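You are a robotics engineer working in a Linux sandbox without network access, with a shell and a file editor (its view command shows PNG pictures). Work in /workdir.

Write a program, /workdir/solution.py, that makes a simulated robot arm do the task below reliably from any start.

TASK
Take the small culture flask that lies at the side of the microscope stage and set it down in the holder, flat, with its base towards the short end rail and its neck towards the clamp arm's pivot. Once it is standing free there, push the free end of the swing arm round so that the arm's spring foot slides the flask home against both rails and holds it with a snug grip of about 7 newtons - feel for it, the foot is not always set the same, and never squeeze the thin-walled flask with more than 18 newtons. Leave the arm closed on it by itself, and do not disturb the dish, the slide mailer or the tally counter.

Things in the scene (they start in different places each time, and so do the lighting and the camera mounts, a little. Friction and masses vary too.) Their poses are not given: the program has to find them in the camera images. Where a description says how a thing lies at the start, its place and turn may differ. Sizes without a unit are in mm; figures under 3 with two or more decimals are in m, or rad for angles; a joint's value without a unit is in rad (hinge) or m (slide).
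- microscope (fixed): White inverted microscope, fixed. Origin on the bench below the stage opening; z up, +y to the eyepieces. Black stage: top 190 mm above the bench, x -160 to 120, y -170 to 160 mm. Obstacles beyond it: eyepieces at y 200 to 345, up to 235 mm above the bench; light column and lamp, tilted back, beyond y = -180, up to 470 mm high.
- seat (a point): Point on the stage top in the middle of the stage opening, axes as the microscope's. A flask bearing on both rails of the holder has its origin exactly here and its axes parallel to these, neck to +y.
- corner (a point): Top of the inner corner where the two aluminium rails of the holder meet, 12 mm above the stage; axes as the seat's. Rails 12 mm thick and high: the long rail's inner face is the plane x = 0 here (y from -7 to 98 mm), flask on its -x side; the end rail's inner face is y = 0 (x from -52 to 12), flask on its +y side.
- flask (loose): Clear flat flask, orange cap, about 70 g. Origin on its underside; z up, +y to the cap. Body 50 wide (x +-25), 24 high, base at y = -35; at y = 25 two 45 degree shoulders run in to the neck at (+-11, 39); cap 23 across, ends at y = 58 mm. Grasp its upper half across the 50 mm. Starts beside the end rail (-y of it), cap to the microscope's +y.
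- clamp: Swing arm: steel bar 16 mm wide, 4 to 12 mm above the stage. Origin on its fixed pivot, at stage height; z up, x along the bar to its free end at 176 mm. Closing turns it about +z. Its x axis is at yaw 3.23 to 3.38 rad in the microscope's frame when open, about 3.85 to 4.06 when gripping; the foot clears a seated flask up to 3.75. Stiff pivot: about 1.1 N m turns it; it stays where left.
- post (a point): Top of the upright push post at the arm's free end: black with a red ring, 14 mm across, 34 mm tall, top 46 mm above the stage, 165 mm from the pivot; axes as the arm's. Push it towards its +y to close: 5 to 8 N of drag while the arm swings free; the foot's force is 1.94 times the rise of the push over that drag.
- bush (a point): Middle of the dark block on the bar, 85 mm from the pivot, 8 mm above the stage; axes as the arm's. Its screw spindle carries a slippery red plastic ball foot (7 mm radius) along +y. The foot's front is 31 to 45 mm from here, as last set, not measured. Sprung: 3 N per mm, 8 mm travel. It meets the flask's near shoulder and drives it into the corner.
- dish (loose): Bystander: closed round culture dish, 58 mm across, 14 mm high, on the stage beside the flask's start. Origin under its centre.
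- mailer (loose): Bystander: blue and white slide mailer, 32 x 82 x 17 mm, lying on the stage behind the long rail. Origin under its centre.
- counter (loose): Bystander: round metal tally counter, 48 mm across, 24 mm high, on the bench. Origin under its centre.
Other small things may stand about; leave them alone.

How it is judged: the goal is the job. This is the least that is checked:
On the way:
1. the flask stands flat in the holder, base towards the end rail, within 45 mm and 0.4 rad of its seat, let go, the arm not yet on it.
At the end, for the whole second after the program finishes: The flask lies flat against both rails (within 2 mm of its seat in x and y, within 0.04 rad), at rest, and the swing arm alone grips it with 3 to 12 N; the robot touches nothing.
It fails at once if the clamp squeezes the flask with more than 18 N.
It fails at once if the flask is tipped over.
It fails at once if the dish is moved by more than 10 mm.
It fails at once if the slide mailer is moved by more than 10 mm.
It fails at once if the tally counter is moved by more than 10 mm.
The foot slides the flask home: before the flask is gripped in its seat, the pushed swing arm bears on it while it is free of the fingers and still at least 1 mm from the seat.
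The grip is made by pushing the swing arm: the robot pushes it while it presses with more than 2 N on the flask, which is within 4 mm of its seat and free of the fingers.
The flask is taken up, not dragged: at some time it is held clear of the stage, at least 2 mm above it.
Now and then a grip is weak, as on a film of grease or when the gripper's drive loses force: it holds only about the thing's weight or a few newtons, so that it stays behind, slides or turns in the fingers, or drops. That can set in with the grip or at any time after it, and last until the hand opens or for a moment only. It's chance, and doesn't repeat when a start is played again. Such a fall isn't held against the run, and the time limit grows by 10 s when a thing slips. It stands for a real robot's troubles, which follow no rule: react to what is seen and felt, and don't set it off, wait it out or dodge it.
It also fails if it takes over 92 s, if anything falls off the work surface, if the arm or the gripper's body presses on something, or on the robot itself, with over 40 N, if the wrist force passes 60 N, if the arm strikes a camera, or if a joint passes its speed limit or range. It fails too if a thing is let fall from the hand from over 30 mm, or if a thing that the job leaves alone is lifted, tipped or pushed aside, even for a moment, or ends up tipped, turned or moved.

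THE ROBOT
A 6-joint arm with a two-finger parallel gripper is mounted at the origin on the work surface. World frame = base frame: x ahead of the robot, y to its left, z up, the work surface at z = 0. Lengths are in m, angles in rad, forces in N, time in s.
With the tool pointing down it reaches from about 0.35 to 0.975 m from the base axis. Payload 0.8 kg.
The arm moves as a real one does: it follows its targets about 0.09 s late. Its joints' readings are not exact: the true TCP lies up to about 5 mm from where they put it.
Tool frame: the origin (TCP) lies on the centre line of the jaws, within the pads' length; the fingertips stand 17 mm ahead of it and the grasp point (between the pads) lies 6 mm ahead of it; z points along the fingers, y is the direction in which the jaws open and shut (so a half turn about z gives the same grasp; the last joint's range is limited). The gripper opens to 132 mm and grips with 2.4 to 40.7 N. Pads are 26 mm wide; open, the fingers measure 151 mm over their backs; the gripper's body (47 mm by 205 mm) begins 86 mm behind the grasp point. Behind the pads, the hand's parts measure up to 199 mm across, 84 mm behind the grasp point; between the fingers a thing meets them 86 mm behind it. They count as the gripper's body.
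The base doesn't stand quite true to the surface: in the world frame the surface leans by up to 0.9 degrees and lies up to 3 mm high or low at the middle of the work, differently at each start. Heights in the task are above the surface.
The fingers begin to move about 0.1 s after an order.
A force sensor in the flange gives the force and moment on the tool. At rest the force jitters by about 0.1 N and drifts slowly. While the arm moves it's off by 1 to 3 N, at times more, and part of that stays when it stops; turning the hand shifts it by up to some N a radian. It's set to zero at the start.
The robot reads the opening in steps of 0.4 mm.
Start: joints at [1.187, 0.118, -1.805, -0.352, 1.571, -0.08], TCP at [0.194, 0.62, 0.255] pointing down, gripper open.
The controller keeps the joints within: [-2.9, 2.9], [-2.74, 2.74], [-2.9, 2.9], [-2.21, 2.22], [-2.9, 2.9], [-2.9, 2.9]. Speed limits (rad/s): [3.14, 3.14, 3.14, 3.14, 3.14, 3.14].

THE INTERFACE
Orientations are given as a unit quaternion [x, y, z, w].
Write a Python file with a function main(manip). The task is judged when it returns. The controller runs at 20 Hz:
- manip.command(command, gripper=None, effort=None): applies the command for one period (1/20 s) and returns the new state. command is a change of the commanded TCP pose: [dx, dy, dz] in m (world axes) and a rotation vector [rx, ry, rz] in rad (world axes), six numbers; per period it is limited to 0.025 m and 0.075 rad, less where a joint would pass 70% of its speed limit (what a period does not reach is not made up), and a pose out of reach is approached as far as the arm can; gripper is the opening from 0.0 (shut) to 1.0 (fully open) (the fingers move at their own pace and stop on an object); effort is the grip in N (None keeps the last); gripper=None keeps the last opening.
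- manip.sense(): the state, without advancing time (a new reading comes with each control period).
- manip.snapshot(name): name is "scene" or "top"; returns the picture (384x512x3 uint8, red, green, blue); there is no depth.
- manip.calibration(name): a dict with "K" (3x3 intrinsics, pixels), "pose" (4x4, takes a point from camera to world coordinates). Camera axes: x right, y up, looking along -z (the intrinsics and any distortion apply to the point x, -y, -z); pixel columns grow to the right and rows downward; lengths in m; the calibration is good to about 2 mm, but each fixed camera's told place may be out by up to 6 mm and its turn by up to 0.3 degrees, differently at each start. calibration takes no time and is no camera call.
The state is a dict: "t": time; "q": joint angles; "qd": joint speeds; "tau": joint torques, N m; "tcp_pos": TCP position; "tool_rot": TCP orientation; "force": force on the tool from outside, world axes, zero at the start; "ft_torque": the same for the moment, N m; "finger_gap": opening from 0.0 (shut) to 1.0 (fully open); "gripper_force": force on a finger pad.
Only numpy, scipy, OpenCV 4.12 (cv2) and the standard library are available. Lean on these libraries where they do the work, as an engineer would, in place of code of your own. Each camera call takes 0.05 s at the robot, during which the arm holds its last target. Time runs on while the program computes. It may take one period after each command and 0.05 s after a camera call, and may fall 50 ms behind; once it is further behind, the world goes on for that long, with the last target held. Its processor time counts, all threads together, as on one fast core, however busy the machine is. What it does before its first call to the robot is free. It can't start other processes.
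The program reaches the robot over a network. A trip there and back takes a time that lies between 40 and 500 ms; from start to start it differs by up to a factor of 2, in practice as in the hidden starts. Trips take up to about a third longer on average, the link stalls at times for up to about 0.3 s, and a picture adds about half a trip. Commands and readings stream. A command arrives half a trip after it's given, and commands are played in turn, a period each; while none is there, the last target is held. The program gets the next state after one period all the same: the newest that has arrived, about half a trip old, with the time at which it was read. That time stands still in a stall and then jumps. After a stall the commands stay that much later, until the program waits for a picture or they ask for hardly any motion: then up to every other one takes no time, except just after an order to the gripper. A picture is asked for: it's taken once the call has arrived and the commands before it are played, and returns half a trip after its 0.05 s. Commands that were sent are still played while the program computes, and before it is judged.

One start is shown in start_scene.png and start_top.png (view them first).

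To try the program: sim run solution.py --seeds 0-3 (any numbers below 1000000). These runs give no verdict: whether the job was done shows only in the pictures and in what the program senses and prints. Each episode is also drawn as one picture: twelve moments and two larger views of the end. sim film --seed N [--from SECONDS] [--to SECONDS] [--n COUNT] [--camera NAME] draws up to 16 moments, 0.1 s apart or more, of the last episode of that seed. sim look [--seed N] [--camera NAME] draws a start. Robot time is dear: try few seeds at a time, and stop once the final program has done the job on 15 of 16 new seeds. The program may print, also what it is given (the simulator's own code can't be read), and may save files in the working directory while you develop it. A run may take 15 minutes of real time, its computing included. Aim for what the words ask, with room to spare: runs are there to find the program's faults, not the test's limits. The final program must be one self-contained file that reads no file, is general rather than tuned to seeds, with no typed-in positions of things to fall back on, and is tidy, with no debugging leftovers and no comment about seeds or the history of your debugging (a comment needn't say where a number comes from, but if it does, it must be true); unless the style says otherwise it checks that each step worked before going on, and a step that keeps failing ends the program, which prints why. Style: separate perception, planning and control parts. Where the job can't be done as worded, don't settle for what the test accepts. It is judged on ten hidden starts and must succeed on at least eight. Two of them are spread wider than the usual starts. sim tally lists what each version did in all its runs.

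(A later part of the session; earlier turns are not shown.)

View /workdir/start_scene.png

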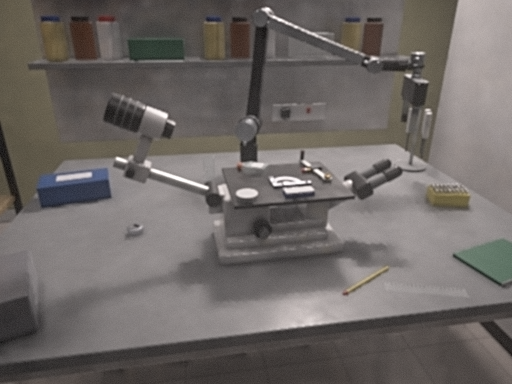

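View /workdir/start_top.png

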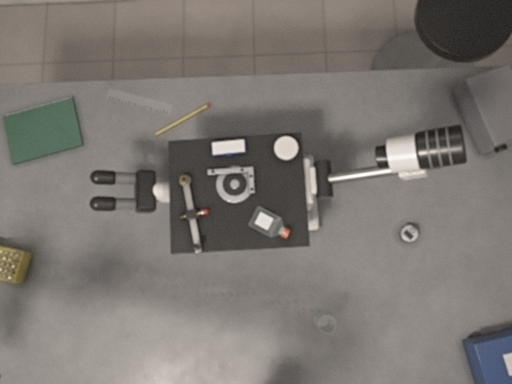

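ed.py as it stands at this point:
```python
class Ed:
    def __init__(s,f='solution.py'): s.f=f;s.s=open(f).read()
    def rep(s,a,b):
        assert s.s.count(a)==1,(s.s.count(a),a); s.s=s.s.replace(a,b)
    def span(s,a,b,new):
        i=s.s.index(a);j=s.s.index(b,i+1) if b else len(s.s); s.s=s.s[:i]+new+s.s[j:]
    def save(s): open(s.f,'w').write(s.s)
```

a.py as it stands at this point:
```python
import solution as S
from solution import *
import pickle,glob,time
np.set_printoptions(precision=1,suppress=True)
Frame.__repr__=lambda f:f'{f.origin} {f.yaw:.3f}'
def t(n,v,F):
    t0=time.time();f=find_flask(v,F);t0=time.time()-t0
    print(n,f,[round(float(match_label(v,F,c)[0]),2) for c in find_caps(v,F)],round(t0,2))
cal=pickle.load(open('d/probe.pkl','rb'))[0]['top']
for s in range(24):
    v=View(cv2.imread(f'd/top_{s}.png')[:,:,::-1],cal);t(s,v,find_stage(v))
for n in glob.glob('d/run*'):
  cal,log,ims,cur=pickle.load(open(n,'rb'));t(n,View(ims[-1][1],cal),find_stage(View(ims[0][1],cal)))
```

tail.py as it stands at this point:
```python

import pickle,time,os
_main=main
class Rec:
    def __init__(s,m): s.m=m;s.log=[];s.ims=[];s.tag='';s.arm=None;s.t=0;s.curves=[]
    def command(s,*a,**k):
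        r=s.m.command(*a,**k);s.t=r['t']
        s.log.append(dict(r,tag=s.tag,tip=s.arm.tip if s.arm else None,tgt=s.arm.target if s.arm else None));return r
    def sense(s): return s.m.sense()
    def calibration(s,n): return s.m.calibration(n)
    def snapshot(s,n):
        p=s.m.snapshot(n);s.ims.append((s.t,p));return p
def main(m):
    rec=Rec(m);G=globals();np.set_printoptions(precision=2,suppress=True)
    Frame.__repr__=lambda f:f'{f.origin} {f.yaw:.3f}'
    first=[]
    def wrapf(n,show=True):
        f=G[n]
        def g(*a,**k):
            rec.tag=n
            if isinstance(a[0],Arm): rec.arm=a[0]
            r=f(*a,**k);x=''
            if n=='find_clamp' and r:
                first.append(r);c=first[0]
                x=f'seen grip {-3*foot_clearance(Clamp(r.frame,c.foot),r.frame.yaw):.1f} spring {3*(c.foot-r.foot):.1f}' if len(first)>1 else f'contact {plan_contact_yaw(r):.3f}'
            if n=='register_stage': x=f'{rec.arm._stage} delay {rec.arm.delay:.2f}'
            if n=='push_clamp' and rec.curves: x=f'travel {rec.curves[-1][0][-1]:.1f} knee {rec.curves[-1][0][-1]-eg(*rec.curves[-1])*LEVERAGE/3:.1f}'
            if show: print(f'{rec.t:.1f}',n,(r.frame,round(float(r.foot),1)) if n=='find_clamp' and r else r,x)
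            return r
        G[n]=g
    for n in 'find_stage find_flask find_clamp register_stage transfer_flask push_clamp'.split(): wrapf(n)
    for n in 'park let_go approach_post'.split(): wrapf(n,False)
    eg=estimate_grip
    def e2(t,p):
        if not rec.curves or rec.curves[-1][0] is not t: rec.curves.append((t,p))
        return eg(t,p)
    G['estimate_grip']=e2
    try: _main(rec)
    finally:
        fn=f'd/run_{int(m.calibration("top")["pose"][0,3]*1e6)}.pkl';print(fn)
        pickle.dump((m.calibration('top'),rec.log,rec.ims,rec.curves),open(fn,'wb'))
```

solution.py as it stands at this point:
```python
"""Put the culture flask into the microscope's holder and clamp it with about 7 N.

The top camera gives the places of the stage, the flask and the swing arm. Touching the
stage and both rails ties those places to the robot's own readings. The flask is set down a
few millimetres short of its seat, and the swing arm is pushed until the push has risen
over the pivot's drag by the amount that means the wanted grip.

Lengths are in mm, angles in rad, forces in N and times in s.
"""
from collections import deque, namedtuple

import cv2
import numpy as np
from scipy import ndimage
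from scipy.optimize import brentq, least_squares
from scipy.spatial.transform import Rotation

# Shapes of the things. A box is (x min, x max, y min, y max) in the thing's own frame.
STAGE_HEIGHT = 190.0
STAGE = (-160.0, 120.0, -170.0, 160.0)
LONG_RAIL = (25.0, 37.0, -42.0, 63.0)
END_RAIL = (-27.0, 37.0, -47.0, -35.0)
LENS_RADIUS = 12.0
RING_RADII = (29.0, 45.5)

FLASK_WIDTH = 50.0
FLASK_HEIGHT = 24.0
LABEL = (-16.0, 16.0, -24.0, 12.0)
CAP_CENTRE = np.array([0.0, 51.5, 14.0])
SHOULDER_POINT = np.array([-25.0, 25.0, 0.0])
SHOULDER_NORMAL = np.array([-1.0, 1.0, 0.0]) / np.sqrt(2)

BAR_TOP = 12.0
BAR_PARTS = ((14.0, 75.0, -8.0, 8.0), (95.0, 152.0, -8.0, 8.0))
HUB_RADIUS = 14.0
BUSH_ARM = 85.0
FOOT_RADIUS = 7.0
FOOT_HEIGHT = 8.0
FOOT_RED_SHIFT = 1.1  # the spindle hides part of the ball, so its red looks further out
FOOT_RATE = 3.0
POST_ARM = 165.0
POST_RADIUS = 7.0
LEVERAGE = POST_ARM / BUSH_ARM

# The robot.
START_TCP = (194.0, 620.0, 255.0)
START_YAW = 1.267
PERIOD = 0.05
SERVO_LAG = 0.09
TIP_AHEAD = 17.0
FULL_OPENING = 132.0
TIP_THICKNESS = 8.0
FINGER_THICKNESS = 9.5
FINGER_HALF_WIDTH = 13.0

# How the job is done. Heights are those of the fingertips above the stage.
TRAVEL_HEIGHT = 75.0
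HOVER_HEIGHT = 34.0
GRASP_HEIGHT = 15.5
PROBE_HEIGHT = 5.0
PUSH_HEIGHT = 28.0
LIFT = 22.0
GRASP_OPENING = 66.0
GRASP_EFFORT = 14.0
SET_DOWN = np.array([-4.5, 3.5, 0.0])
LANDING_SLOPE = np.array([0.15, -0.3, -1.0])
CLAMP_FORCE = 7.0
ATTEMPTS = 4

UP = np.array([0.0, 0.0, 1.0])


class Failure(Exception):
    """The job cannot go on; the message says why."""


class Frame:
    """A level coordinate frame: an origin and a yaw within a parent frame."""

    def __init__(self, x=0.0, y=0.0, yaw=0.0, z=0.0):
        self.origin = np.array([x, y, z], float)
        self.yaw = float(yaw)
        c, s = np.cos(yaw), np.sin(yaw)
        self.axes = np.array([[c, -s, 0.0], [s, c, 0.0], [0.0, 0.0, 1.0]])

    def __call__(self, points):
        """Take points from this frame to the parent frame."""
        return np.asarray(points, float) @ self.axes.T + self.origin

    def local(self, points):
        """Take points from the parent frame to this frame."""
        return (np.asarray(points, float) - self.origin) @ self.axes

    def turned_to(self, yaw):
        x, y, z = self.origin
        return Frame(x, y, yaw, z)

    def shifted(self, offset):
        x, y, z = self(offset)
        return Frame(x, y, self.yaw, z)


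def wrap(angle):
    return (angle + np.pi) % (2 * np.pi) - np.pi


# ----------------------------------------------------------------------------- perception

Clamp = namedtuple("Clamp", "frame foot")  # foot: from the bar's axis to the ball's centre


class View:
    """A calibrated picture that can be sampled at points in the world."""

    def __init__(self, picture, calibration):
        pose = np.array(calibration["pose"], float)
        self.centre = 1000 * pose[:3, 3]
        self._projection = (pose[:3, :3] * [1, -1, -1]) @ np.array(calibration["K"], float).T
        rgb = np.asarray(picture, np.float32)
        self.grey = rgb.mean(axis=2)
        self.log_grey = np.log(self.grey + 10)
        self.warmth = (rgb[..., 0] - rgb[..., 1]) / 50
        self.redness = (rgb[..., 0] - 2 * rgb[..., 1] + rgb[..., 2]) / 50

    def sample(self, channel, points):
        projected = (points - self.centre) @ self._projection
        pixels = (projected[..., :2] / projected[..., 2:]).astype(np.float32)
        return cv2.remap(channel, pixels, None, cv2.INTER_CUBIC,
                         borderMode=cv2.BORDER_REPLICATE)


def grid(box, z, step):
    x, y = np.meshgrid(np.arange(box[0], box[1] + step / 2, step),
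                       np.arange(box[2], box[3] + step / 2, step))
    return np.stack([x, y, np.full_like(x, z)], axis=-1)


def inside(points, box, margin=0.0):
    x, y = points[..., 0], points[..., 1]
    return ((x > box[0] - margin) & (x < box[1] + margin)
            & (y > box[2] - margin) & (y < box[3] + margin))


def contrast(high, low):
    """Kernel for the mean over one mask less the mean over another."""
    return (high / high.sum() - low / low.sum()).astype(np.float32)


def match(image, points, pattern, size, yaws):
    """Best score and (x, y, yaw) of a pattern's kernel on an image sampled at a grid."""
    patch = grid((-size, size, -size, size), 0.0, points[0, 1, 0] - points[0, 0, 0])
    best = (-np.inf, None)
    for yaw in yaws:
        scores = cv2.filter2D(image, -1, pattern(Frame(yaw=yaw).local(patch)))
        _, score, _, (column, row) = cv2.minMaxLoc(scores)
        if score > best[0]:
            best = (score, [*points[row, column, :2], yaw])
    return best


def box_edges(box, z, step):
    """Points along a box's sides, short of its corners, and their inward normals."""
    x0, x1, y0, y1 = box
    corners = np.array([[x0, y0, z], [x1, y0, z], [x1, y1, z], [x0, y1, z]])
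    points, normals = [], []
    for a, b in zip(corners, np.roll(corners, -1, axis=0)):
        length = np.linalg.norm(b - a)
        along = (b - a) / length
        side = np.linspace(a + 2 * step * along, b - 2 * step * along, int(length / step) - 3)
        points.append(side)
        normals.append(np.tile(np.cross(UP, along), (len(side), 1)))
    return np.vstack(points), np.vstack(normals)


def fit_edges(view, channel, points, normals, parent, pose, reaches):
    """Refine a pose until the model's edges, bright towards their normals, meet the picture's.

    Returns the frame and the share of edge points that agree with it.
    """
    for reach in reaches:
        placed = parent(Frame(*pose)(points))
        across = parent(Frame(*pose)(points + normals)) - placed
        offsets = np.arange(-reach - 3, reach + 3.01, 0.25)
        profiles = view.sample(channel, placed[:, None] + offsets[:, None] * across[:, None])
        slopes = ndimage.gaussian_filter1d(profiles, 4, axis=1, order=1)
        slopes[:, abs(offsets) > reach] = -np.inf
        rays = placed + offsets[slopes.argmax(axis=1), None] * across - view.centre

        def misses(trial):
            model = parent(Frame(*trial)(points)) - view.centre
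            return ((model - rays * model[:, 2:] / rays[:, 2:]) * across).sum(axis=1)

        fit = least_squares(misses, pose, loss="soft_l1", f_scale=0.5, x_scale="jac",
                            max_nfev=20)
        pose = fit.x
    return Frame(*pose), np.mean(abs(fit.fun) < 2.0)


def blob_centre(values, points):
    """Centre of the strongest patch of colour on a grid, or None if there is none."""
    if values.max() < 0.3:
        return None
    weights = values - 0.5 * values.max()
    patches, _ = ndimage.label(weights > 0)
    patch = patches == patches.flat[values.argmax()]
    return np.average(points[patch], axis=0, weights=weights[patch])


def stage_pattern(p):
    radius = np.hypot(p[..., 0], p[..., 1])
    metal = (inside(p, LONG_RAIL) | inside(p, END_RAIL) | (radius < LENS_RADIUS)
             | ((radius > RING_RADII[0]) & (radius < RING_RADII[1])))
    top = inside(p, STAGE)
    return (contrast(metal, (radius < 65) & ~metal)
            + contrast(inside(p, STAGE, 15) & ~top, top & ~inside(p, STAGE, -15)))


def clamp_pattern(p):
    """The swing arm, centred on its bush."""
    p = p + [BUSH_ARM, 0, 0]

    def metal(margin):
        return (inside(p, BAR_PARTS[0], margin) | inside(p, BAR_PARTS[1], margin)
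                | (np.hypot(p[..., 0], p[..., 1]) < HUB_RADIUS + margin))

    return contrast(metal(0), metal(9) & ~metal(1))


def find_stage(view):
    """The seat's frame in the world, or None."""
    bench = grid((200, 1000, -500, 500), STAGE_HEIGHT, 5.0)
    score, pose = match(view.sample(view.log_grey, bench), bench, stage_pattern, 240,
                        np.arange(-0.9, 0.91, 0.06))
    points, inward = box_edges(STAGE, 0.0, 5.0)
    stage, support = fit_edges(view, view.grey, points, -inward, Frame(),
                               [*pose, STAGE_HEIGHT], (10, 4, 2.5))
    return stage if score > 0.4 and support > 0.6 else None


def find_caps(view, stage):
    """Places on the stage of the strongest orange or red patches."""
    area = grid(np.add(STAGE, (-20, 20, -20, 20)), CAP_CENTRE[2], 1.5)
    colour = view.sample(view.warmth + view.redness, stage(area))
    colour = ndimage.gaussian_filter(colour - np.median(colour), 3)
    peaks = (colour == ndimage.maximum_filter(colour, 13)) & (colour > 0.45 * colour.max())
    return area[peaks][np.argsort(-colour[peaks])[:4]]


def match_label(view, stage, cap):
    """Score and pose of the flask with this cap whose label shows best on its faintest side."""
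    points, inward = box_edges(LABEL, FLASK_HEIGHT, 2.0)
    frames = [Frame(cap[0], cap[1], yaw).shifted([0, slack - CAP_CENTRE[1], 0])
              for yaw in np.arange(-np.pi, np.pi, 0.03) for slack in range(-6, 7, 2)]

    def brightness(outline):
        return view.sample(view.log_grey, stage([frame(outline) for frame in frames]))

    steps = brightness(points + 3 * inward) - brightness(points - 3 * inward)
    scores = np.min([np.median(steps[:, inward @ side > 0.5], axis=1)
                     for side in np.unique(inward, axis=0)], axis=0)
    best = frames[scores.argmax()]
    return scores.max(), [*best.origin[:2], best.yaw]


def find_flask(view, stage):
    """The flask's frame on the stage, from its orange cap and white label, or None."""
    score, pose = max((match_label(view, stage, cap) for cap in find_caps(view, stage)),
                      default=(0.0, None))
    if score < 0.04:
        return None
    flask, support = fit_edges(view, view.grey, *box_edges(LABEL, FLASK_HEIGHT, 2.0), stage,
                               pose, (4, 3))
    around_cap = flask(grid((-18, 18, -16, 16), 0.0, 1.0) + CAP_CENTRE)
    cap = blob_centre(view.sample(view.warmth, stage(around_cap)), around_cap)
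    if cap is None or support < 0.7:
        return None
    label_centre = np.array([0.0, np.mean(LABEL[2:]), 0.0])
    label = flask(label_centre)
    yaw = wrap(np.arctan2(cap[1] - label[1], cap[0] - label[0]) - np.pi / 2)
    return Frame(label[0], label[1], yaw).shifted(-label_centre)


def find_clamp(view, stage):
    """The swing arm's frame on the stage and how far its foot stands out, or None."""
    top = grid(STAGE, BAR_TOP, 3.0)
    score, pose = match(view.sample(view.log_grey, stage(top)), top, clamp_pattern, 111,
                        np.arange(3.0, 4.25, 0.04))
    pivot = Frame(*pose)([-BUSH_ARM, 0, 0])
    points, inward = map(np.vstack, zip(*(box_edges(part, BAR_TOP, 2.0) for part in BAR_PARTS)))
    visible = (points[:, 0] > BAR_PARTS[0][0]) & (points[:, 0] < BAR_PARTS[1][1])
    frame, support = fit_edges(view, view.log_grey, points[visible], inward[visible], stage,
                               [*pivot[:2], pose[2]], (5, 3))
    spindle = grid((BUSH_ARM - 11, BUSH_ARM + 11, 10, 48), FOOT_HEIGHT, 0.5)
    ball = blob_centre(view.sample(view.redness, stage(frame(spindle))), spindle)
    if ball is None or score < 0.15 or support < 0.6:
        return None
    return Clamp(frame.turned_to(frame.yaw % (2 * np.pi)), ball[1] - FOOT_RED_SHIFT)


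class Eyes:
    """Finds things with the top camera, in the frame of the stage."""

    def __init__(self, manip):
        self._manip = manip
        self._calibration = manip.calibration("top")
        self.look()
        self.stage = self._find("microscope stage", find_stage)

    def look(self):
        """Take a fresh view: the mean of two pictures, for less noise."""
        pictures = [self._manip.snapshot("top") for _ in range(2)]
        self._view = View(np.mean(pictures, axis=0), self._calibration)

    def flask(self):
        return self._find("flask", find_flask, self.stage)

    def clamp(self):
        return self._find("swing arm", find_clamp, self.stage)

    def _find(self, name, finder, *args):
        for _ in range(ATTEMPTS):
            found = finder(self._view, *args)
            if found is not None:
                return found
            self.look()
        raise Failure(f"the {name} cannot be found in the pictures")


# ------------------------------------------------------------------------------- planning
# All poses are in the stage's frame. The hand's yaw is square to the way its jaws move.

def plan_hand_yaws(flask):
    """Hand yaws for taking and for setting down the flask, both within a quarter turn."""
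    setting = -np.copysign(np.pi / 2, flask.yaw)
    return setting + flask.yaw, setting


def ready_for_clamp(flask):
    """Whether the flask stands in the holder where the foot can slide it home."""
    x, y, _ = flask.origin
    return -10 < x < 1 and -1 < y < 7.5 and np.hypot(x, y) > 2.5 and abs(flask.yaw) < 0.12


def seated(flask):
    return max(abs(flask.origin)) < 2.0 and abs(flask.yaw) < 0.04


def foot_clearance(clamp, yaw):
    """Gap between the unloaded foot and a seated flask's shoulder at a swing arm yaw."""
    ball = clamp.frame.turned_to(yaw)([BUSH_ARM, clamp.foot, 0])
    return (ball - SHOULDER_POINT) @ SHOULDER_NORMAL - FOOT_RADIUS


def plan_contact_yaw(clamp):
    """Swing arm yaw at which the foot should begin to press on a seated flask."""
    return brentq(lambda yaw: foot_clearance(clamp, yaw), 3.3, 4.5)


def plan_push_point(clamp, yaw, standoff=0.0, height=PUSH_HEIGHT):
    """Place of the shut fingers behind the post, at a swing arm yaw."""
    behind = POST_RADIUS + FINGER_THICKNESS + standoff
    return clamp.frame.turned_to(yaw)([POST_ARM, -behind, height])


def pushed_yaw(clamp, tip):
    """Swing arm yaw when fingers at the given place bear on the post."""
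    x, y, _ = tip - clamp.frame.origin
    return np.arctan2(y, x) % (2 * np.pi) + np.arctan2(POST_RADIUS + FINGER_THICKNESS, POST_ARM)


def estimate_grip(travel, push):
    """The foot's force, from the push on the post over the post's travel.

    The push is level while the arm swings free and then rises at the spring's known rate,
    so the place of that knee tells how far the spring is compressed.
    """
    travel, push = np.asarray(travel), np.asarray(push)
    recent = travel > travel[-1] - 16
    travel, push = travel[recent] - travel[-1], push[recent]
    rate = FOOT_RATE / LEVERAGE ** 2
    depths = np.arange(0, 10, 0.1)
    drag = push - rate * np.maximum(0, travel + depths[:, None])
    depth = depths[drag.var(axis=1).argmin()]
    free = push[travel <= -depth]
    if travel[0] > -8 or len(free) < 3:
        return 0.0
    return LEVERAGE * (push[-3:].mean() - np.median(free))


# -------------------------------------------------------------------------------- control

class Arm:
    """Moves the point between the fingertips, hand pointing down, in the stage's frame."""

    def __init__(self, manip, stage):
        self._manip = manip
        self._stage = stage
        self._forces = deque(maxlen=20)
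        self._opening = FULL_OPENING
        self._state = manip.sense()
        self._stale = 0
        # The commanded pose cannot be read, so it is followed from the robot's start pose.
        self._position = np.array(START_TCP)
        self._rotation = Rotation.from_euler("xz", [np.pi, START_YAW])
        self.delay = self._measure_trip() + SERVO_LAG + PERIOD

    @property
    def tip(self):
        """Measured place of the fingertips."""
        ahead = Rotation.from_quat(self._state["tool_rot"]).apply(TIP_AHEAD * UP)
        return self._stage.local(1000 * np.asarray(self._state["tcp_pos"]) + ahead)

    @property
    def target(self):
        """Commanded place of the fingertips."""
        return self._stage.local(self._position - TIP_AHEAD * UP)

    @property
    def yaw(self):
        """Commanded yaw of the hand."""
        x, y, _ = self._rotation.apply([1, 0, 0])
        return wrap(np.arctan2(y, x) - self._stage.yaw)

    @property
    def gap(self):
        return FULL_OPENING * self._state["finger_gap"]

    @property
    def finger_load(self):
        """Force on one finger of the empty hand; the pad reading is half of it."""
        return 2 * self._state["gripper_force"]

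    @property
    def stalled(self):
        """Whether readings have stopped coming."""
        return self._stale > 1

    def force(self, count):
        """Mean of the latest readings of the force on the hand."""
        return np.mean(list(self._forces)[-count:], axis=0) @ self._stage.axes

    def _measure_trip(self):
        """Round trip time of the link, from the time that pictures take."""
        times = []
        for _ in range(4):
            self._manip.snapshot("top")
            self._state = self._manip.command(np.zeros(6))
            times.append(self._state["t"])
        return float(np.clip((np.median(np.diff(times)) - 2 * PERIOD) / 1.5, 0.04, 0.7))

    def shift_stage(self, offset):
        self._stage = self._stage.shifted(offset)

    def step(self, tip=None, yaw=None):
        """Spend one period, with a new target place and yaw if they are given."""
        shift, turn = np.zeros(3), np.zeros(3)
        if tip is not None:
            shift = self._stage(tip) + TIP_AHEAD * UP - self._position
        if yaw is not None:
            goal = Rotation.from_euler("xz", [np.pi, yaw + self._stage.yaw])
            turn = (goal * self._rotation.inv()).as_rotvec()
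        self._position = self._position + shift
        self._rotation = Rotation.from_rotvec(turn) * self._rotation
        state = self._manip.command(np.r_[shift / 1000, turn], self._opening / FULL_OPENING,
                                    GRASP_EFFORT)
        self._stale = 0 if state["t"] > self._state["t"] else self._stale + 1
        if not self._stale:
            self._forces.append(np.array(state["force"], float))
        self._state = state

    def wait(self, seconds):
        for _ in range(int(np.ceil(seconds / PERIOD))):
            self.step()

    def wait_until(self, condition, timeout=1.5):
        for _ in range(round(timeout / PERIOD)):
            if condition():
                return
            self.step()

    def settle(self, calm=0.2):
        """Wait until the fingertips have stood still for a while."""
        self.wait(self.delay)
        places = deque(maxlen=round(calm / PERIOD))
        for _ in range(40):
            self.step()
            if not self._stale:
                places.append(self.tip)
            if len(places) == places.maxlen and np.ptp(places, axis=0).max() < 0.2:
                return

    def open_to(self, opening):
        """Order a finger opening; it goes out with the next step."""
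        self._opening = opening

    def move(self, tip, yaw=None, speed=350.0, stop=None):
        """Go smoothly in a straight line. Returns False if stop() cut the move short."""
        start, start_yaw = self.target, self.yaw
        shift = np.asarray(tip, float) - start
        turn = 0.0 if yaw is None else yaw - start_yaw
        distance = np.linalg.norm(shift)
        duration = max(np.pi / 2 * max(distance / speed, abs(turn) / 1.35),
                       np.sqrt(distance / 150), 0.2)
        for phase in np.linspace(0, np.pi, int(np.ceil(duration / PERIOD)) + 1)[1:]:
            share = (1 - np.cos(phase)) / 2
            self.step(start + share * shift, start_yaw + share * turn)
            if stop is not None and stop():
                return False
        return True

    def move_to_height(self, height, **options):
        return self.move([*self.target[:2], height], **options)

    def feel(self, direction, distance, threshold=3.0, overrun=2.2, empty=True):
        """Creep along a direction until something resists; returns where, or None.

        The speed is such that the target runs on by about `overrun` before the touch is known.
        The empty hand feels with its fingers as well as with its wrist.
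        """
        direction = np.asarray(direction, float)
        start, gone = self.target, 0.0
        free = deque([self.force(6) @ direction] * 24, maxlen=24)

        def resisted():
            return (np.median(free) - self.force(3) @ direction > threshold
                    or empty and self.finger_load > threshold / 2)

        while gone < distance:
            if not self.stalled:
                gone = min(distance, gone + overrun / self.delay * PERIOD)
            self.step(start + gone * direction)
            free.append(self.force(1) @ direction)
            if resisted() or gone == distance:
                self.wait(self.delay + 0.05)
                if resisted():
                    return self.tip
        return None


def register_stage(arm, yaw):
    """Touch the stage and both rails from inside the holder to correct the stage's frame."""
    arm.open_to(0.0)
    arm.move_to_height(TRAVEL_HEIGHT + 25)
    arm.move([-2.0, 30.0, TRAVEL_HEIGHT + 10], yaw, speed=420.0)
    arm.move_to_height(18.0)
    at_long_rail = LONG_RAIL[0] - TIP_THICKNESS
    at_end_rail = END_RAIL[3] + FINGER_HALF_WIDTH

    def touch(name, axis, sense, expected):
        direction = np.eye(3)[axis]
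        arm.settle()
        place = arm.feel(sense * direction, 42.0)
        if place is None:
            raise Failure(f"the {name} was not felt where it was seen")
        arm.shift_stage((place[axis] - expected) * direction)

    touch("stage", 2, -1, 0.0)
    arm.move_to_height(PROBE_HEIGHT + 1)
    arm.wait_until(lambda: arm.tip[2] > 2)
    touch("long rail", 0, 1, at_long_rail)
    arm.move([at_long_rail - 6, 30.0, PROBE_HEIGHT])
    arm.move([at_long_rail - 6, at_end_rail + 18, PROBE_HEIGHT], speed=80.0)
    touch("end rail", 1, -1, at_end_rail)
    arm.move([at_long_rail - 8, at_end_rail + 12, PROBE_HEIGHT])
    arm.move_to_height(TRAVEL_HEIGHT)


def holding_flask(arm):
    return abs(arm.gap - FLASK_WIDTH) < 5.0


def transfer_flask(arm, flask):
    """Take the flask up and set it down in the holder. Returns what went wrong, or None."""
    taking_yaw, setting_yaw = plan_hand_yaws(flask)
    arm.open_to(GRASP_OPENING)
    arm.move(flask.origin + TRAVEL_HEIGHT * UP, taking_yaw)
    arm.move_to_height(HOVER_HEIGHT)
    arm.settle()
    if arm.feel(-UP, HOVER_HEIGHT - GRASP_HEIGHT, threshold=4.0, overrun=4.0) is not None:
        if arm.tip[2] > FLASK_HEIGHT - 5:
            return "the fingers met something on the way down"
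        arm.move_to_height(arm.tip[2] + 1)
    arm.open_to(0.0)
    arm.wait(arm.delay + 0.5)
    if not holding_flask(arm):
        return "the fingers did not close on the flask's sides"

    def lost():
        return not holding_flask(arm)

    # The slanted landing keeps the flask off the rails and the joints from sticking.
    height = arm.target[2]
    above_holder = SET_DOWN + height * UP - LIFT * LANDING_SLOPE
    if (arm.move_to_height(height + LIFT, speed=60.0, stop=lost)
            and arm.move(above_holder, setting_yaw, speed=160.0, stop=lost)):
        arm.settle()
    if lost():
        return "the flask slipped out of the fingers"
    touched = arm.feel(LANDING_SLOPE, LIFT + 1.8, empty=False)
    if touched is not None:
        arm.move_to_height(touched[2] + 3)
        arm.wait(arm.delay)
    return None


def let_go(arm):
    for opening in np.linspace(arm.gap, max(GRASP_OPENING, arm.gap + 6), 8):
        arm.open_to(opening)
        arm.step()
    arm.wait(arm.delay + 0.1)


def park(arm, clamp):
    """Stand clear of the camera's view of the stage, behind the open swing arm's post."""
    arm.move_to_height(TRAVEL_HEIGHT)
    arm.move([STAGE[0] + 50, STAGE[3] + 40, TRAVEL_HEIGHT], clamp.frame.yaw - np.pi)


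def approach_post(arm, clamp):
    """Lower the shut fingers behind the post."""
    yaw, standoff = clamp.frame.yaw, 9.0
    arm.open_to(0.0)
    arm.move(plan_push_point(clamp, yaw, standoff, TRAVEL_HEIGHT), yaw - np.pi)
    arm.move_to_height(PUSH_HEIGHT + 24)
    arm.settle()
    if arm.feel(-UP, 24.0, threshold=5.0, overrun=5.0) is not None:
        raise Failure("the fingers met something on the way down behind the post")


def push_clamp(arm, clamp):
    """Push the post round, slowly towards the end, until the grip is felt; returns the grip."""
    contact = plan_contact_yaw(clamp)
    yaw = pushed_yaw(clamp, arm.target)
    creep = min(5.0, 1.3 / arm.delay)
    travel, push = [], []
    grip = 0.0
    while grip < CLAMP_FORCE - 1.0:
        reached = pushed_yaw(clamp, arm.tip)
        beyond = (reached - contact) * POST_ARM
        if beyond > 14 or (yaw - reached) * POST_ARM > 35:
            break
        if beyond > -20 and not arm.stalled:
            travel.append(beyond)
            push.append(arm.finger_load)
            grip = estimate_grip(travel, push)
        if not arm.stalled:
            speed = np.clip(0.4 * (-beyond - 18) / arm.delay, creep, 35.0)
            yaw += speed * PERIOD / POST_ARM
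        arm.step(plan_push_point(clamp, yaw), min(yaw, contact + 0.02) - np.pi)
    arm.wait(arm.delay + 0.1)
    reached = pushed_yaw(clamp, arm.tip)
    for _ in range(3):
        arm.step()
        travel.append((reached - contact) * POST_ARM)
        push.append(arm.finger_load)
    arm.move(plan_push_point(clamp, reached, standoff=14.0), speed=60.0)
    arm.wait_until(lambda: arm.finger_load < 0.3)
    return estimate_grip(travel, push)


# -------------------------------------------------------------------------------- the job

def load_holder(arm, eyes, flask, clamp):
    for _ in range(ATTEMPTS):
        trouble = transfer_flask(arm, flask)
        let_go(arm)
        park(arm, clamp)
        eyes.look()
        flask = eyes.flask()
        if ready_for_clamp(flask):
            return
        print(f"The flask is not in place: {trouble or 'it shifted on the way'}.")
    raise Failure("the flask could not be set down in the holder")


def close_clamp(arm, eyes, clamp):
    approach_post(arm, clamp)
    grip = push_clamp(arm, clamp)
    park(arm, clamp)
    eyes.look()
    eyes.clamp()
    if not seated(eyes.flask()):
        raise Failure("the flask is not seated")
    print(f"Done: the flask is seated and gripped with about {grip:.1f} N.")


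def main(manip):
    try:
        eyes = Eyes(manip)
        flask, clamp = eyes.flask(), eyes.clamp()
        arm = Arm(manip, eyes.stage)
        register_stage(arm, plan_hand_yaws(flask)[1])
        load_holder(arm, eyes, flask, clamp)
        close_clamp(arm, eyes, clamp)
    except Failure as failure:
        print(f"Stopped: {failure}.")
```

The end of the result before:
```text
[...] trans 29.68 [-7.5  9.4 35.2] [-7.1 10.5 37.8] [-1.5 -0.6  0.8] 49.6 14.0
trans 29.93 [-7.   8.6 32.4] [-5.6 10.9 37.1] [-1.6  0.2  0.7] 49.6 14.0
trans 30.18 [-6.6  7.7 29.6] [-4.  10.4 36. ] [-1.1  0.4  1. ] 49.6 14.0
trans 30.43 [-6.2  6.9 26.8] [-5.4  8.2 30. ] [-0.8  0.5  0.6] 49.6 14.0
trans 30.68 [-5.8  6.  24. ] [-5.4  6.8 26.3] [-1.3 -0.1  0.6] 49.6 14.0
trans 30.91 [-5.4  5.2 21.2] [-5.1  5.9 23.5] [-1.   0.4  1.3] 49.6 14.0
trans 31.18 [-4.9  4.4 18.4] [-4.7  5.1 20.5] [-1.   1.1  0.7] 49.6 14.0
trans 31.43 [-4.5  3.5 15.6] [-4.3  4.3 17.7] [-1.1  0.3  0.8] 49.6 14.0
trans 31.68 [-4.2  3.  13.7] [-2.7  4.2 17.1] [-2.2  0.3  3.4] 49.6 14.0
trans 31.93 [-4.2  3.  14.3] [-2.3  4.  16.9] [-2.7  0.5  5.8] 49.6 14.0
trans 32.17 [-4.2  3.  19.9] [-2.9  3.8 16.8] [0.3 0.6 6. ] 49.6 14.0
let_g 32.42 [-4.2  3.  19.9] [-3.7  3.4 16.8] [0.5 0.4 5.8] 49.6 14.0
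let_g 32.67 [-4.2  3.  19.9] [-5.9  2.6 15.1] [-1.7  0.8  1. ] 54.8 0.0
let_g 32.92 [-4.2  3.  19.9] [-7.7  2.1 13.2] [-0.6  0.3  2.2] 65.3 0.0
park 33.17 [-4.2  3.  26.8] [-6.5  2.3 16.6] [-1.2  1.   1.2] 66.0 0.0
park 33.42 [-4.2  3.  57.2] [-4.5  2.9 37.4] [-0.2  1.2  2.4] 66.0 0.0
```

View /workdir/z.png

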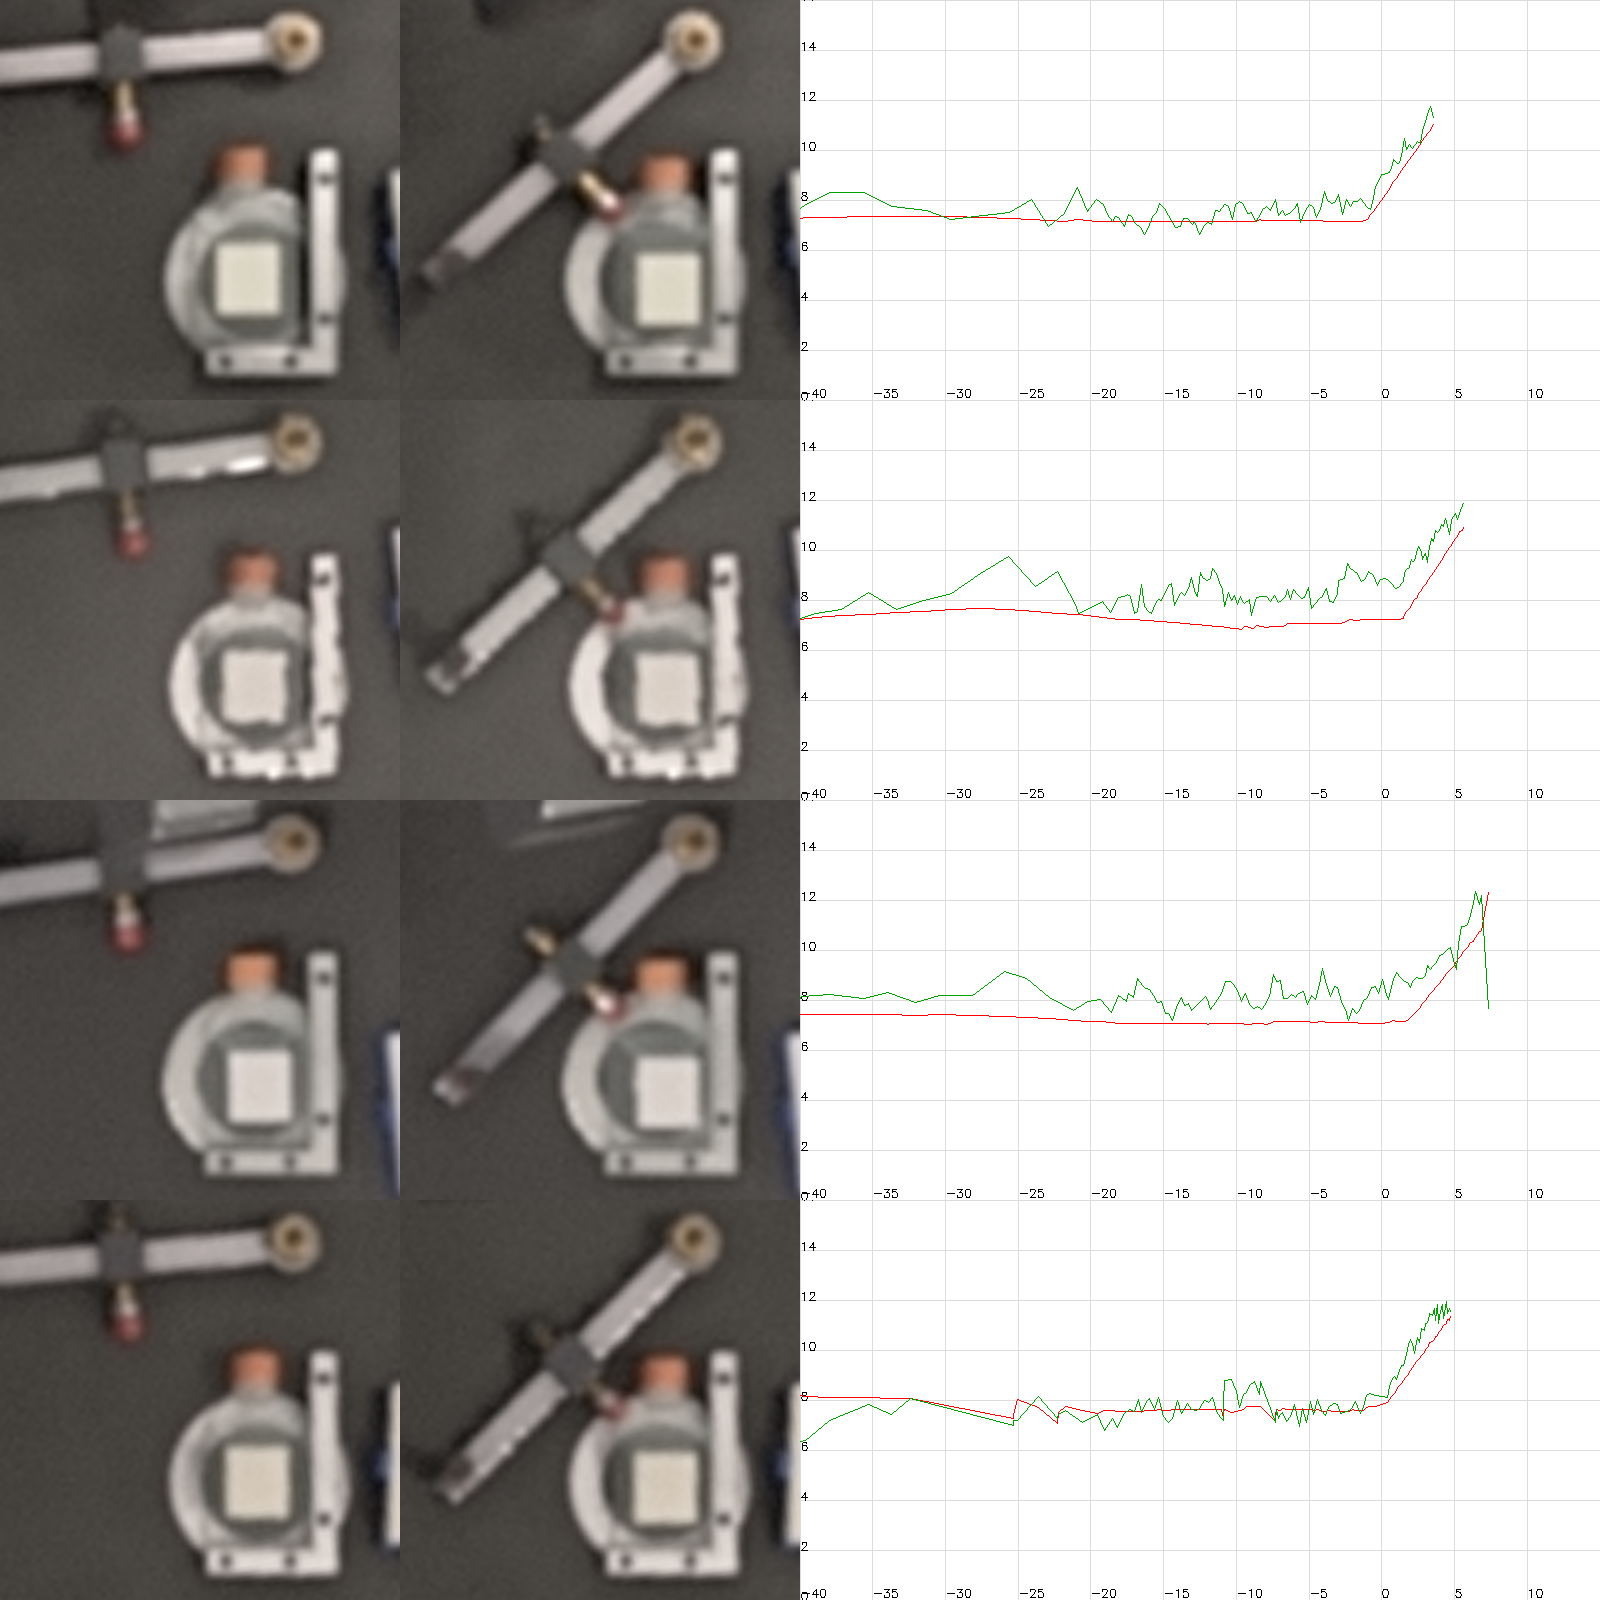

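```bash
cd /workdir; python3 - <<'E'
from ed import Ed
e=Ed()
e.rep('def fit_edges','''def arc_edges(radius, first, last):
    """Points along an arc about the origin, and their inward normals."""
    angles = np.arange(first, last, 2.0 / radius)
    outward = np.stack([np.cos(angles), np.sin(angles), np.zeros_like(angles)], axis=1)
    return radius * outward, -outward


def fit_edges''')
e.span('    points, inward = box_edges(STAGE, 0.0','def find_caps','''    rim, inward = box_edges(STAGE, 0.0, 5.0)
    stage, support = fit_edges(view, view.grey, rim, -inward, Frame(),
                               [*pose, STAGE_HEIGHT], (10, 4))
    opening, into_opening = arc_edges(RING_RADII[0], 1.0, 4.2)
    edges = [(rim, -inward), (opening, -into_opening), arc_edges(RING_RADII[1], 1.2, 3.8),
             arc_edges(LENS_RADIUS, 0.0, 2 * np.pi)]
    stage, support = fit_edges(view, view.grey, *map(np.vstack, zip(*edges)), Frame(),
                               [*stage.origin[:2], stage.yaw, stage.origin[2]], (4, 2.5))
    return stage if score > 0.4 and support > 0.6 else None


''')
e.rep('''    stage, support = fit_edges(view, view.grey, rim, -inward, Frame(),
                               [*pose, STAGE_HEIGHT], (10, 4))''','''    stage, _ = fit_edges(view, view.grey, rim, -inward, Frame(), [*pose, STAGE_HEIGHT], (10, 4))''')
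e.save()
E
cat > a.py <<'E'
import solution as S
from solution import *
import pickle,glob,time
np.set_printoptions(precision=1,suppress=True)
Frame.__repr__=lambda f:f'{f.origin} {f.yaw:.3f}'
for n in sorted(glob.glob('d/run*')):
  cal,log,ims,cur=pickle.load(open(n,'rb'));v0=View(np.mean([i[1] for i in ims[:2]],0),cal);v=View(np.mean([i[1] for i in ims[-2:]],0),cal)
  F=find_stage(v0);o=[]
  for z in(14,20):
    S.CAP_CENTRE[2]=z;o.append(find_flask(v,F))
  l=fit_edges(v,v.grey,*box_edges(LABEL,24.,2.),F,[0,0,0.],(4,3))
  print(n[6:12],F,o,round(l[0].yaw,3),round(l[1],2),find_clamp(v0,F).frame,[round(float(match_label(v,F,c)[0]),2) for c in find_caps(v,F)])
E
python3 a.py
```

```text
340468 [ 551.4 -110.5  183.3] -0.110 [[-0.5 -0.2  0. ] 0.014, [-0.6 -0.2  0. ] 0.034] 0.004 1.0 [ 15.3 118.4   0. ] 3.371 [0.53]
345046 [562.8 125.3 190.9] -0.110 [[ 1.  -0.8  0. ] -0.020, [ 0.9 -0.8  0. ] -0.001] 0.0 1.0 [ 15.5 117.1   0. ] 3.274 [0.51, 0.06]
346201 [650.8  14.9 187.9] 0.020 [[ 0.3 -0.   0. ] -0.036, [0.2 0.  0. ] -0.006] 0.003 1.0 [ 14.4 118.1   0. ] 3.228 [0.53, 0.11]
349112 [644.2 -48.6 188.4] -0.098 [[ 0.7 -0.1  0. ] -0.006, [ 0.5 -0.1  0. ] 0.021] 0.015 1.0 [ 15.1 118.5   0. ] 3.275 [0.55, 0.21]
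356966 [507.2 102.1 191. ] -0.095 [[0.8 0.2 0. ] -0.026, [0.7 0.2 0. ] -0.013] 0.0 1.0 [ 14.6 117.6   0. ] 3.226 [0.54, 0.06]
357265 [668.3  91.9 182. ] 0.108 [[-0.1  0.2  0. ] -0.006, [-0.3  0.1  0. ] 0.024] 0.024 1.0 [ 15.8 118.    0. ] 3.336 [0.25, 0.08]
358958 [599.8  89.9 190.5] -0.120 [[0.1 0.1 0. ] -0.009, [-0.1  0.1  0. ] 0.011] -0.023 1.0 [ 14.6 117.6   0. ] 3.226 [0.15, 0.03]
361875 [677.1 -37.3 192.9] 0.009 [[-0.3 -0.   0. ] 0.011, [-0.4 -0.1  0. ] 0.041] 0.016 1.0 [ 15.1 118.2   0. ] 3.293 [0.54, 0.18]
379830 [637.1  64.2 186.7] 0.066 [[-0.2 -0.4  0. ] 0.004, [-0.4 -0.4  0. ] 0.028] 0.01 0.98 [ 15.3 118.2   0. ] 3.361 [0.53, 0.03]
386791 [650.8 113.7 191.8] -0.057 [[0.7 0.2 0. ] 0.001, [0.5 0.2 0. ] 0.025] 0.002 1.0 [ 15.4 117.9   0. ] 3.258 [0.51, 0.04]
```

```bash
cd /workdir; python3 - <<'E'
from ed import Ed
e=Ed()
e.rep('51.5, 14.0','51.5, 16.0')
e.span('def find_flask','def find_clamp','''def fit_flask(view, stage, pose):
    """Refine a rough pose of the flask on its label's edges and its cap; None if they differ."""
    flask, support = fit_edges(view, view.grey, *box_edges(LABEL, FLASK_HEIGHT, 2.0), stage,
                               pose, (4, 3))
    around_cap = grid((-18, 18, -16, 16), 0.0, 1.0) + CAP_CENTRE
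    cap = blob_centre(view.sample(view.warmth, stage(flask(around_cap))), around_cap)
    if cap is None or support < 0.7:
        return None
    label_centre = np.array([0.0, np.mean(LABEL[2:]), 0.0])
    x, y, _ = cap - label_centre
    mean_yaw = wrap(flask.yaw + np.arctan2(-x, y) / 2)
    return flask.shifted(label_centre).turned_to(mean_yaw).shifted(-label_centre)


def find_flask(view, stage):
    """The flask's frame on the stage, from its orange cap and white label, or None."""
    matches = [match_label(view, stage, cap) for cap in find_caps(view, stage)]
    for score, pose in sorted(matches, reverse=True):
        flask = fit_flask(view, stage, pose) if score > 0.04 else None
        if flask is not None:
            return flask
    return None


''')
e.span('def estimate_grip','# ------------','''def estimate_grip(travel, push):
    """The foot's force, from the push on the post over the post's travel.

    The push is level while the arm swings free and then rises at the spring's known rate.
    Fitting that knee tells which readings are pure drag.
    """
    if len(travel) < 10 or travel[-1] - travel[0] < 6:
        return 0.0
    travel, push = np.asarray(travel) - travel[-1], np.asarray(push)
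    travel, push = travel[travel > -16], push[travel > -16]
    depths = np.arange(0, min(10, -travel[0]), 0.1)
    drag = push - FOOT_RATE / LEVERAGE ** 2 * np.maximum(0, travel + depths[:, None])
    free = travel <= -depths[drag.var(axis=1).argmin()]
    return LEVERAGE * (np.median(push[-3:]) - np.median(push[free]))


''')
e.span('def holding_flask',None,'''def holding_flask(arm):
    return abs(arm.gap - FLASK_WIDTH) < 5.0


def let_go(arm):
    arm.open_to(max(GRASP_OPENING, arm.gap + 6))
    arm.wait(arm.delay + 0.3)


def grip_flask(arm):
    """Close the fingers, afresh if the grip feels weak; returns whether they hold the flask."""
    def close():
        arm.open_to(0.0)
        arm.wait_until(lambda: arm.pad_force > GRASP_EFFORT / 2, timeout=arm.delay + 0.8)
        arm.wait(0.3)

    close()
    if holding_flask(arm) and arm.pad_force < GRASP_EFFORT / 2:
        let_go(arm)
        close()
    return holding_flask(arm)


def transfer_flask(arm, flask, opening):
    """Take the flask up and set it down in the holder. Returns what went wrong, or None."""
    taking_yaw, setting_yaw = plan_hand_yaws(flask)
    arm.open_to(opening)
    arm.move(flask.origin + TRAVEL_HEIGHT * UP, taking_yaw)
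    arm.move_to_height(HOVER_HEIGHT)
    arm.settle()
    obstacle = arm.feel(-UP, HOVER_HEIGHT - GRASP_HEIGHT, threshold=4.0, overrun=4.0)
    if obstacle is not None:
        if obstacle[2] > FLASK_HEIGHT - 5:
            return "the fingers met something on the way down"
        arm.move_to_height(obstacle[2] + 2)
    if not grip_flask(arm):
        return "the fingers did not close on the flask's sides"

    def lost():
        return not holding_flask(arm)

    # The slanted landing keeps the flask off the rails and the joints from sticking.
    height = arm.target[2]
    above_holder = SET_DOWN + height * UP - LIFT * LANDING_SLOPE
    if (arm.move_to_height(height + LIFT, speed=60.0, stop=lost)
            and arm.move(above_holder, setting_yaw, speed=160.0, stop=lost)):
        arm.settle()
    if lost():
        return "the flask slipped out of the fingers"
    pressed = arm.feel(LANDING_SLOPE, LIFT + 1.2, threshold=2.5, empty=False)
    if pressed is not None:
        arm.move_to_height(pressed[2] + 4)
        arm.wait(arm.delay)
    return None


def park(arm, clamp):
    """Stand clear of the camera's view of the stage, beyond the open swing arm."""
    arm.move_to_height(TRAVEL_HEIGHT)
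    arm.move([STAGE[0] + 50, STAGE[3] + 85, TRAVEL_HEIGHT + 10], clamp.frame.yaw - np.pi)


def approach_post(arm, clamp, standoff):
    """Lower the shut fingers behind the post; returns whether the way down was free."""
    yaw, last_stretch = clamp.frame.yaw, 26.0
    arm.open_to(0.0)
    arm.move(plan_push_point(clamp, yaw, standoff, TRAVEL_HEIGHT), yaw - np.pi)
    arm.move_to_height(PUSH_HEIGHT + last_stretch)
    arm.settle()
    return arm.feel(-UP, last_stretch, threshold=5.0, overrun=5.0) is None


class ClampPusher:
    """Pushes the post round by feel. What it has felt is kept from one push to the next."""

    def __init__(self, arm, clamp):
        self._arm = arm
        self._clamp = clamp
        self._contact = plan_contact_yaw(clamp)
        self._travel = []
        self._push = []
        self.grip = 0.0

    def push(self):
        """Push on, slowly near the flask, until the grip is felt; then back off."""
        arm = self._arm
        yaw, height = pushed_yaw(self._clamp, arm.target), PUSH_HEIGHT
        unloaded = arm.force(8)[2]
        creep = min(5.0, 1.3 / arm.delay)
        while not self._far_enough(yaw):
            if not arm.stalled:
                speed = np.clip(0.4 * (-self._past_contact() - 18) / arm.delay, creep, 35.0)
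                yaw += speed * PERIOD / POST_ARM
                # Under load the hand bears down; giving way keeps it from skidding on the post.
                height += 0.8 * (arm.force(3)[2] - unloaded) * PERIOD
                height = np.clip(height, PUSH_HEIGHT - 2, PUSH_HEIGHT + 7)
            arm.step(plan_push_point(self._clamp, yaw, height=height),
                     min(yaw, self._contact + 0.02) - np.pi)
            self._take_reading()
        for _ in range(round(arm.delay / PERIOD) + 3):
            arm.step()
            self._take_reading()
        reached = pushed_yaw(self._clamp, arm.tip)
        arm.move(plan_push_point(self._clamp, reached, standoff=14.0), speed=60.0)
        arm.wait_until(lambda: arm.finger_load < 0.3)

    def _past_contact(self):
        """The post's travel past the place where the foot is expected to start pressing."""
        return (pushed_yaw(self._clamp, self._arm.tip) - self._contact) * POST_ARM

    def _take_reading(self):
        """Note the push, but only while it is driving the post onwards."""
        travel, push = self._past_contact(), self._arm.finger_load
        if push > 2.0 and travel > max(self._travel, default=-20.0) + 0.03:
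            self._travel.append(travel)
            self._push.append(push)
            self.grip = max(self.grip, estimate_grip(self._travel, self._push))

    def _far_enough(self, target_yaw):
        """The grip is there once the orders under way are played, or a safety limit is met."""
        lead = (target_yaw - self._contact) * POST_ARM - self._past_contact()
        return (self.grip > CLAMP_FORCE - 1.0 or self._arm.finger_load > 14.0
                or self._past_contact() > 13.0 or lead > 35.0)


# -------------------------------------------------------------------------------- the job

def load_holder(arm, eyes, flask, clamp):
    """Move the flask until it is seen standing free in the holder."""
    opening = GRASP_OPENING
    for _ in range(ATTEMPTS):
        trouble = transfer_flask(arm, flask, opening)
        let_go(arm)
        park(arm, clamp)
        eyes.look()
        flask = eyes.flask()
        if ready_for_clamp(flask):
            return
        print(f"The flask is not in place: {trouble or 'it shifted on the way'}.")
        opening = GRASP_OPENING + 8  # it may now lean on a rail, which blurs its seen place
    raise Failure("the flask could not be set down in the holder")


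def close_clamp(arm, eyes, clamp):
    """Close the swing arm and check the result; returns the grip."""
    pusher = ClampPusher(arm, clamp)
    for attempt in range(ATTEMPTS):
        if approach_post(arm, clamp, standoff=9.0 + 3 * attempt):
            pusher.push()
        park(arm, clamp)
        eyes.look()
        if pusher.grip > CLAMP_FORCE - 2.0:
            if not seated(eyes.flask()):
                raise Failure("the swing arm grips, but the flask is not seen against both rails")
            return pusher.grip
        print("The grip has not been felt yet.")
        clamp = eyes.clamp()
    raise Failure("pushing the swing arm gave no grip")


def main(manip):
    try:
        eyes = Eyes(manip)
        flask, clamp = eyes.flask(), eyes.clamp()
        arm = Arm(manip, eyes.stage)
        register_stage(arm, plan_hand_yaws(flask)[1])
        load_holder(arm, eyes, flask, clamp)
        grip = close_clamp(arm, eyes, clamp)
        print(f"Done: the flask is seated and gripped with about {grip:.1f} N.")
    except Failure as failure:
        print(f"Stopped: {failure}.")
''')
e.rep('''    @property
    def finger_load''','''    @property
    def pad_force(self):
        return self._state["gripper_force"]

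    @property
    def finger_load''')
e.rep('return 2 * self._state["gripper_force"]','return 2 * self.pad_force')
e.rep('HOVER_HEIGHT = 34.0','HOVER_HEIGHT = 38.0')
e.rep('np.array([-4.5, 3.5, 0.0])','np.array([-4.5, 4.0, 0.0])')
e.rep('-10 < x < 1 and -1 < y < 7.5','-11 < x < 1 and -1 < y < 7.5')
e.save()
e=Ed('tail.py')
e.rep(" transfer_flask push_clamp'"," transfer_flask'")
e.rep("    eg=estimate_grip\n","""    eg=estimate_grip
    G['push_clamp']=ClampPusher.push;wrapf('push_clamp');ClampPusher.push=G['push_clamp']
""")
e.rep("            if show:","""            if n=='transfer_flask':
                h=[s['gripper_force'] for s in rec.log[n0:]];i=int(np.argmax(np.array(h)>13));x=f'minpad {min(h[i:]):.1f} tip {rec.arm.tip}'
            if show:""")
e.rep("            rec.tag=n\n","            rec.tag=n;n0=len(rec.log)\n")
e.save()
E
cat solution.py tail.py > dev.py; cat dev.py - > dev2.py <<'E'
_step=Arm.step;_S=dict(n=0)
def step(s,*a,**k):
    if _S['n']==0 and s.pad_force>10 and holding_flask(s) and s.tip[2]>33 and np.hypot(*s.tip[:2])<58: _S['n']=1;print('DROP',s.tip)
    if 0<_S['n']<8:
        _S['n']+=1;o=s._opening;s._opening=53.5;_step(s,*a,**k);s._opening=o
    else:_step(s,*a,**k)
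Arm.step=step
E
sim run dev2.py --seeds 7,14,20 | grep -v -e printed
```

```text
seed 7: ran (61.32 s, 0.12 s of it while the program computed)
  peaks (forces smoothed over 0.04 s; joint_speed as a share of its limit): {'wrist_N': 14.09, 'joint_speed': 0.5}
    0.0 find_stage [621.62  52.9  191.42] -0.063 
    0.0 find_flask [ -33.44 -112.23    0.  ] 0.956 
    0.0 find_clamp ([ 14.59 117.92   0.  ] 3.260, 25.8) contact 3.985
    18.5 register_stage None [626.06  52.33 196.52] -0.063 delay 0.20
    DROP [-19.72 -51.75  41.8 ]
    26.1 transfer_flask the flask slipped out of the fingers minpad 0.0 tip [-7.4  11.06 37.89]
    29.1 find_flask [-10.4   -2.56   0.  ] 0.213 
    The flask is not in place: the flask slipped out of the fingers.
    39.6 transfer_flask None minpad 14.0 tip [-3.45  4.24 15.58]
    42.8 find_flask [-5.29  2.24  0.  ] -0.050 
    57.8 push_clamp None travel 5.0 knee 0.5
    59.7 find_flask [ 0.6 -0.1  0. ] -0.010 
    Done: the flask is seated and gripped with about 6.9 N.
    d/run_328908.pkl
seed 14: ran (61.04 s, 0.37 s of it while the program computed)
  peaks (forces smoothed over 0.04 s; joint_speed as a share of its limit): {'wrist_N': 14.43, 'joint_speed': 0.5}
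    0.0 find_stage [542.92 104.6  186.8 ] 0.091 
    0.0 find_flask [ -20.07 -127.71    0.  ] 1.751 
    0.0 find_clamp ([ 14.64 117.67   0.  ] 3.294, 36.0) contact 3.863
    18.5 register_stage None [548.58  97.8  191.9 ] 0.091 delay 0.20
    DROP [-13.75 -54.48  39.15]
    26.8 transfer_flask the flask slipped out of the fingers minpad 0.0 tip [-8.43  2.55 41.98]
    29.9 find_flask [ -6.64 -11.9    0.  ] 0.486 
    The flask is not in place: the flask slipped out of the fingers.
    40.0 transfer_flask None minpad 13.9 tip [-3.36  4.09 15.57]
    43.3 find_flask [-6.69  2.63  0.  ] -0.081 
    57.4 push_clamp None travel 3.9 knee -0.9
    59.3 find_flask [0.71 0.04 0.  ] -0.014 
    Done: the flask is seated and gripped with about 7.4 N.
    d/run_363312.pkl
seed 20: ran (58.25 s, 0.14 s of it while the program computed)
  peaks (forces smoothed over 0.04 s; joint_speed as a share of its limit): {'wrist_N': 12.31, 'joint_speed': 0.56}
    0.0 find_stage [677.12 -37.26 192.88] 0.009 
    0.0 find_flask [ -54.79 -107.33    0.  ] -2.159 
    0.0 find_clamp ([ 15.06 118.24   0.  ] 3.293, 33.0) contact 3.899
    17.9 register_stage None [679.77 -35.34 194.31] 0.009 delay 0.18
    DROP [-30.58 -46.28  43.42]
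    26.6 transfer_flask the flask slipped out of the fingers minpad 0.0 tip [-10.72   1.69  44.73]
    29.3 find_flask [-26.33  -5.78   0.  ] -0.540 
    The flask is not in place: the flask slipped out of the fingers.
    38.7 transfer_flask None minpad 13.7 tip [-3.57  4.09 15.61]
    41.6 find_flask [-3.7   1.49  0.  ] -0.011 
    54.8 push_clamp None travel 5.9 knee 1.4
    56.7 find_flask [-0.36 -0.01  0.  ] 0.015 
    Done: the flask is seated and gripped with about 6.9 N.
    d/run_361875.pkl
seed 7 drawn, picture: /workdir/pics/film_16_7.png
seed 14 drawn, picture: /workdir/pics/film_16_14.png
seed 20 drawn, picture: /workdir/pics/film_16_20.png
3 run
```

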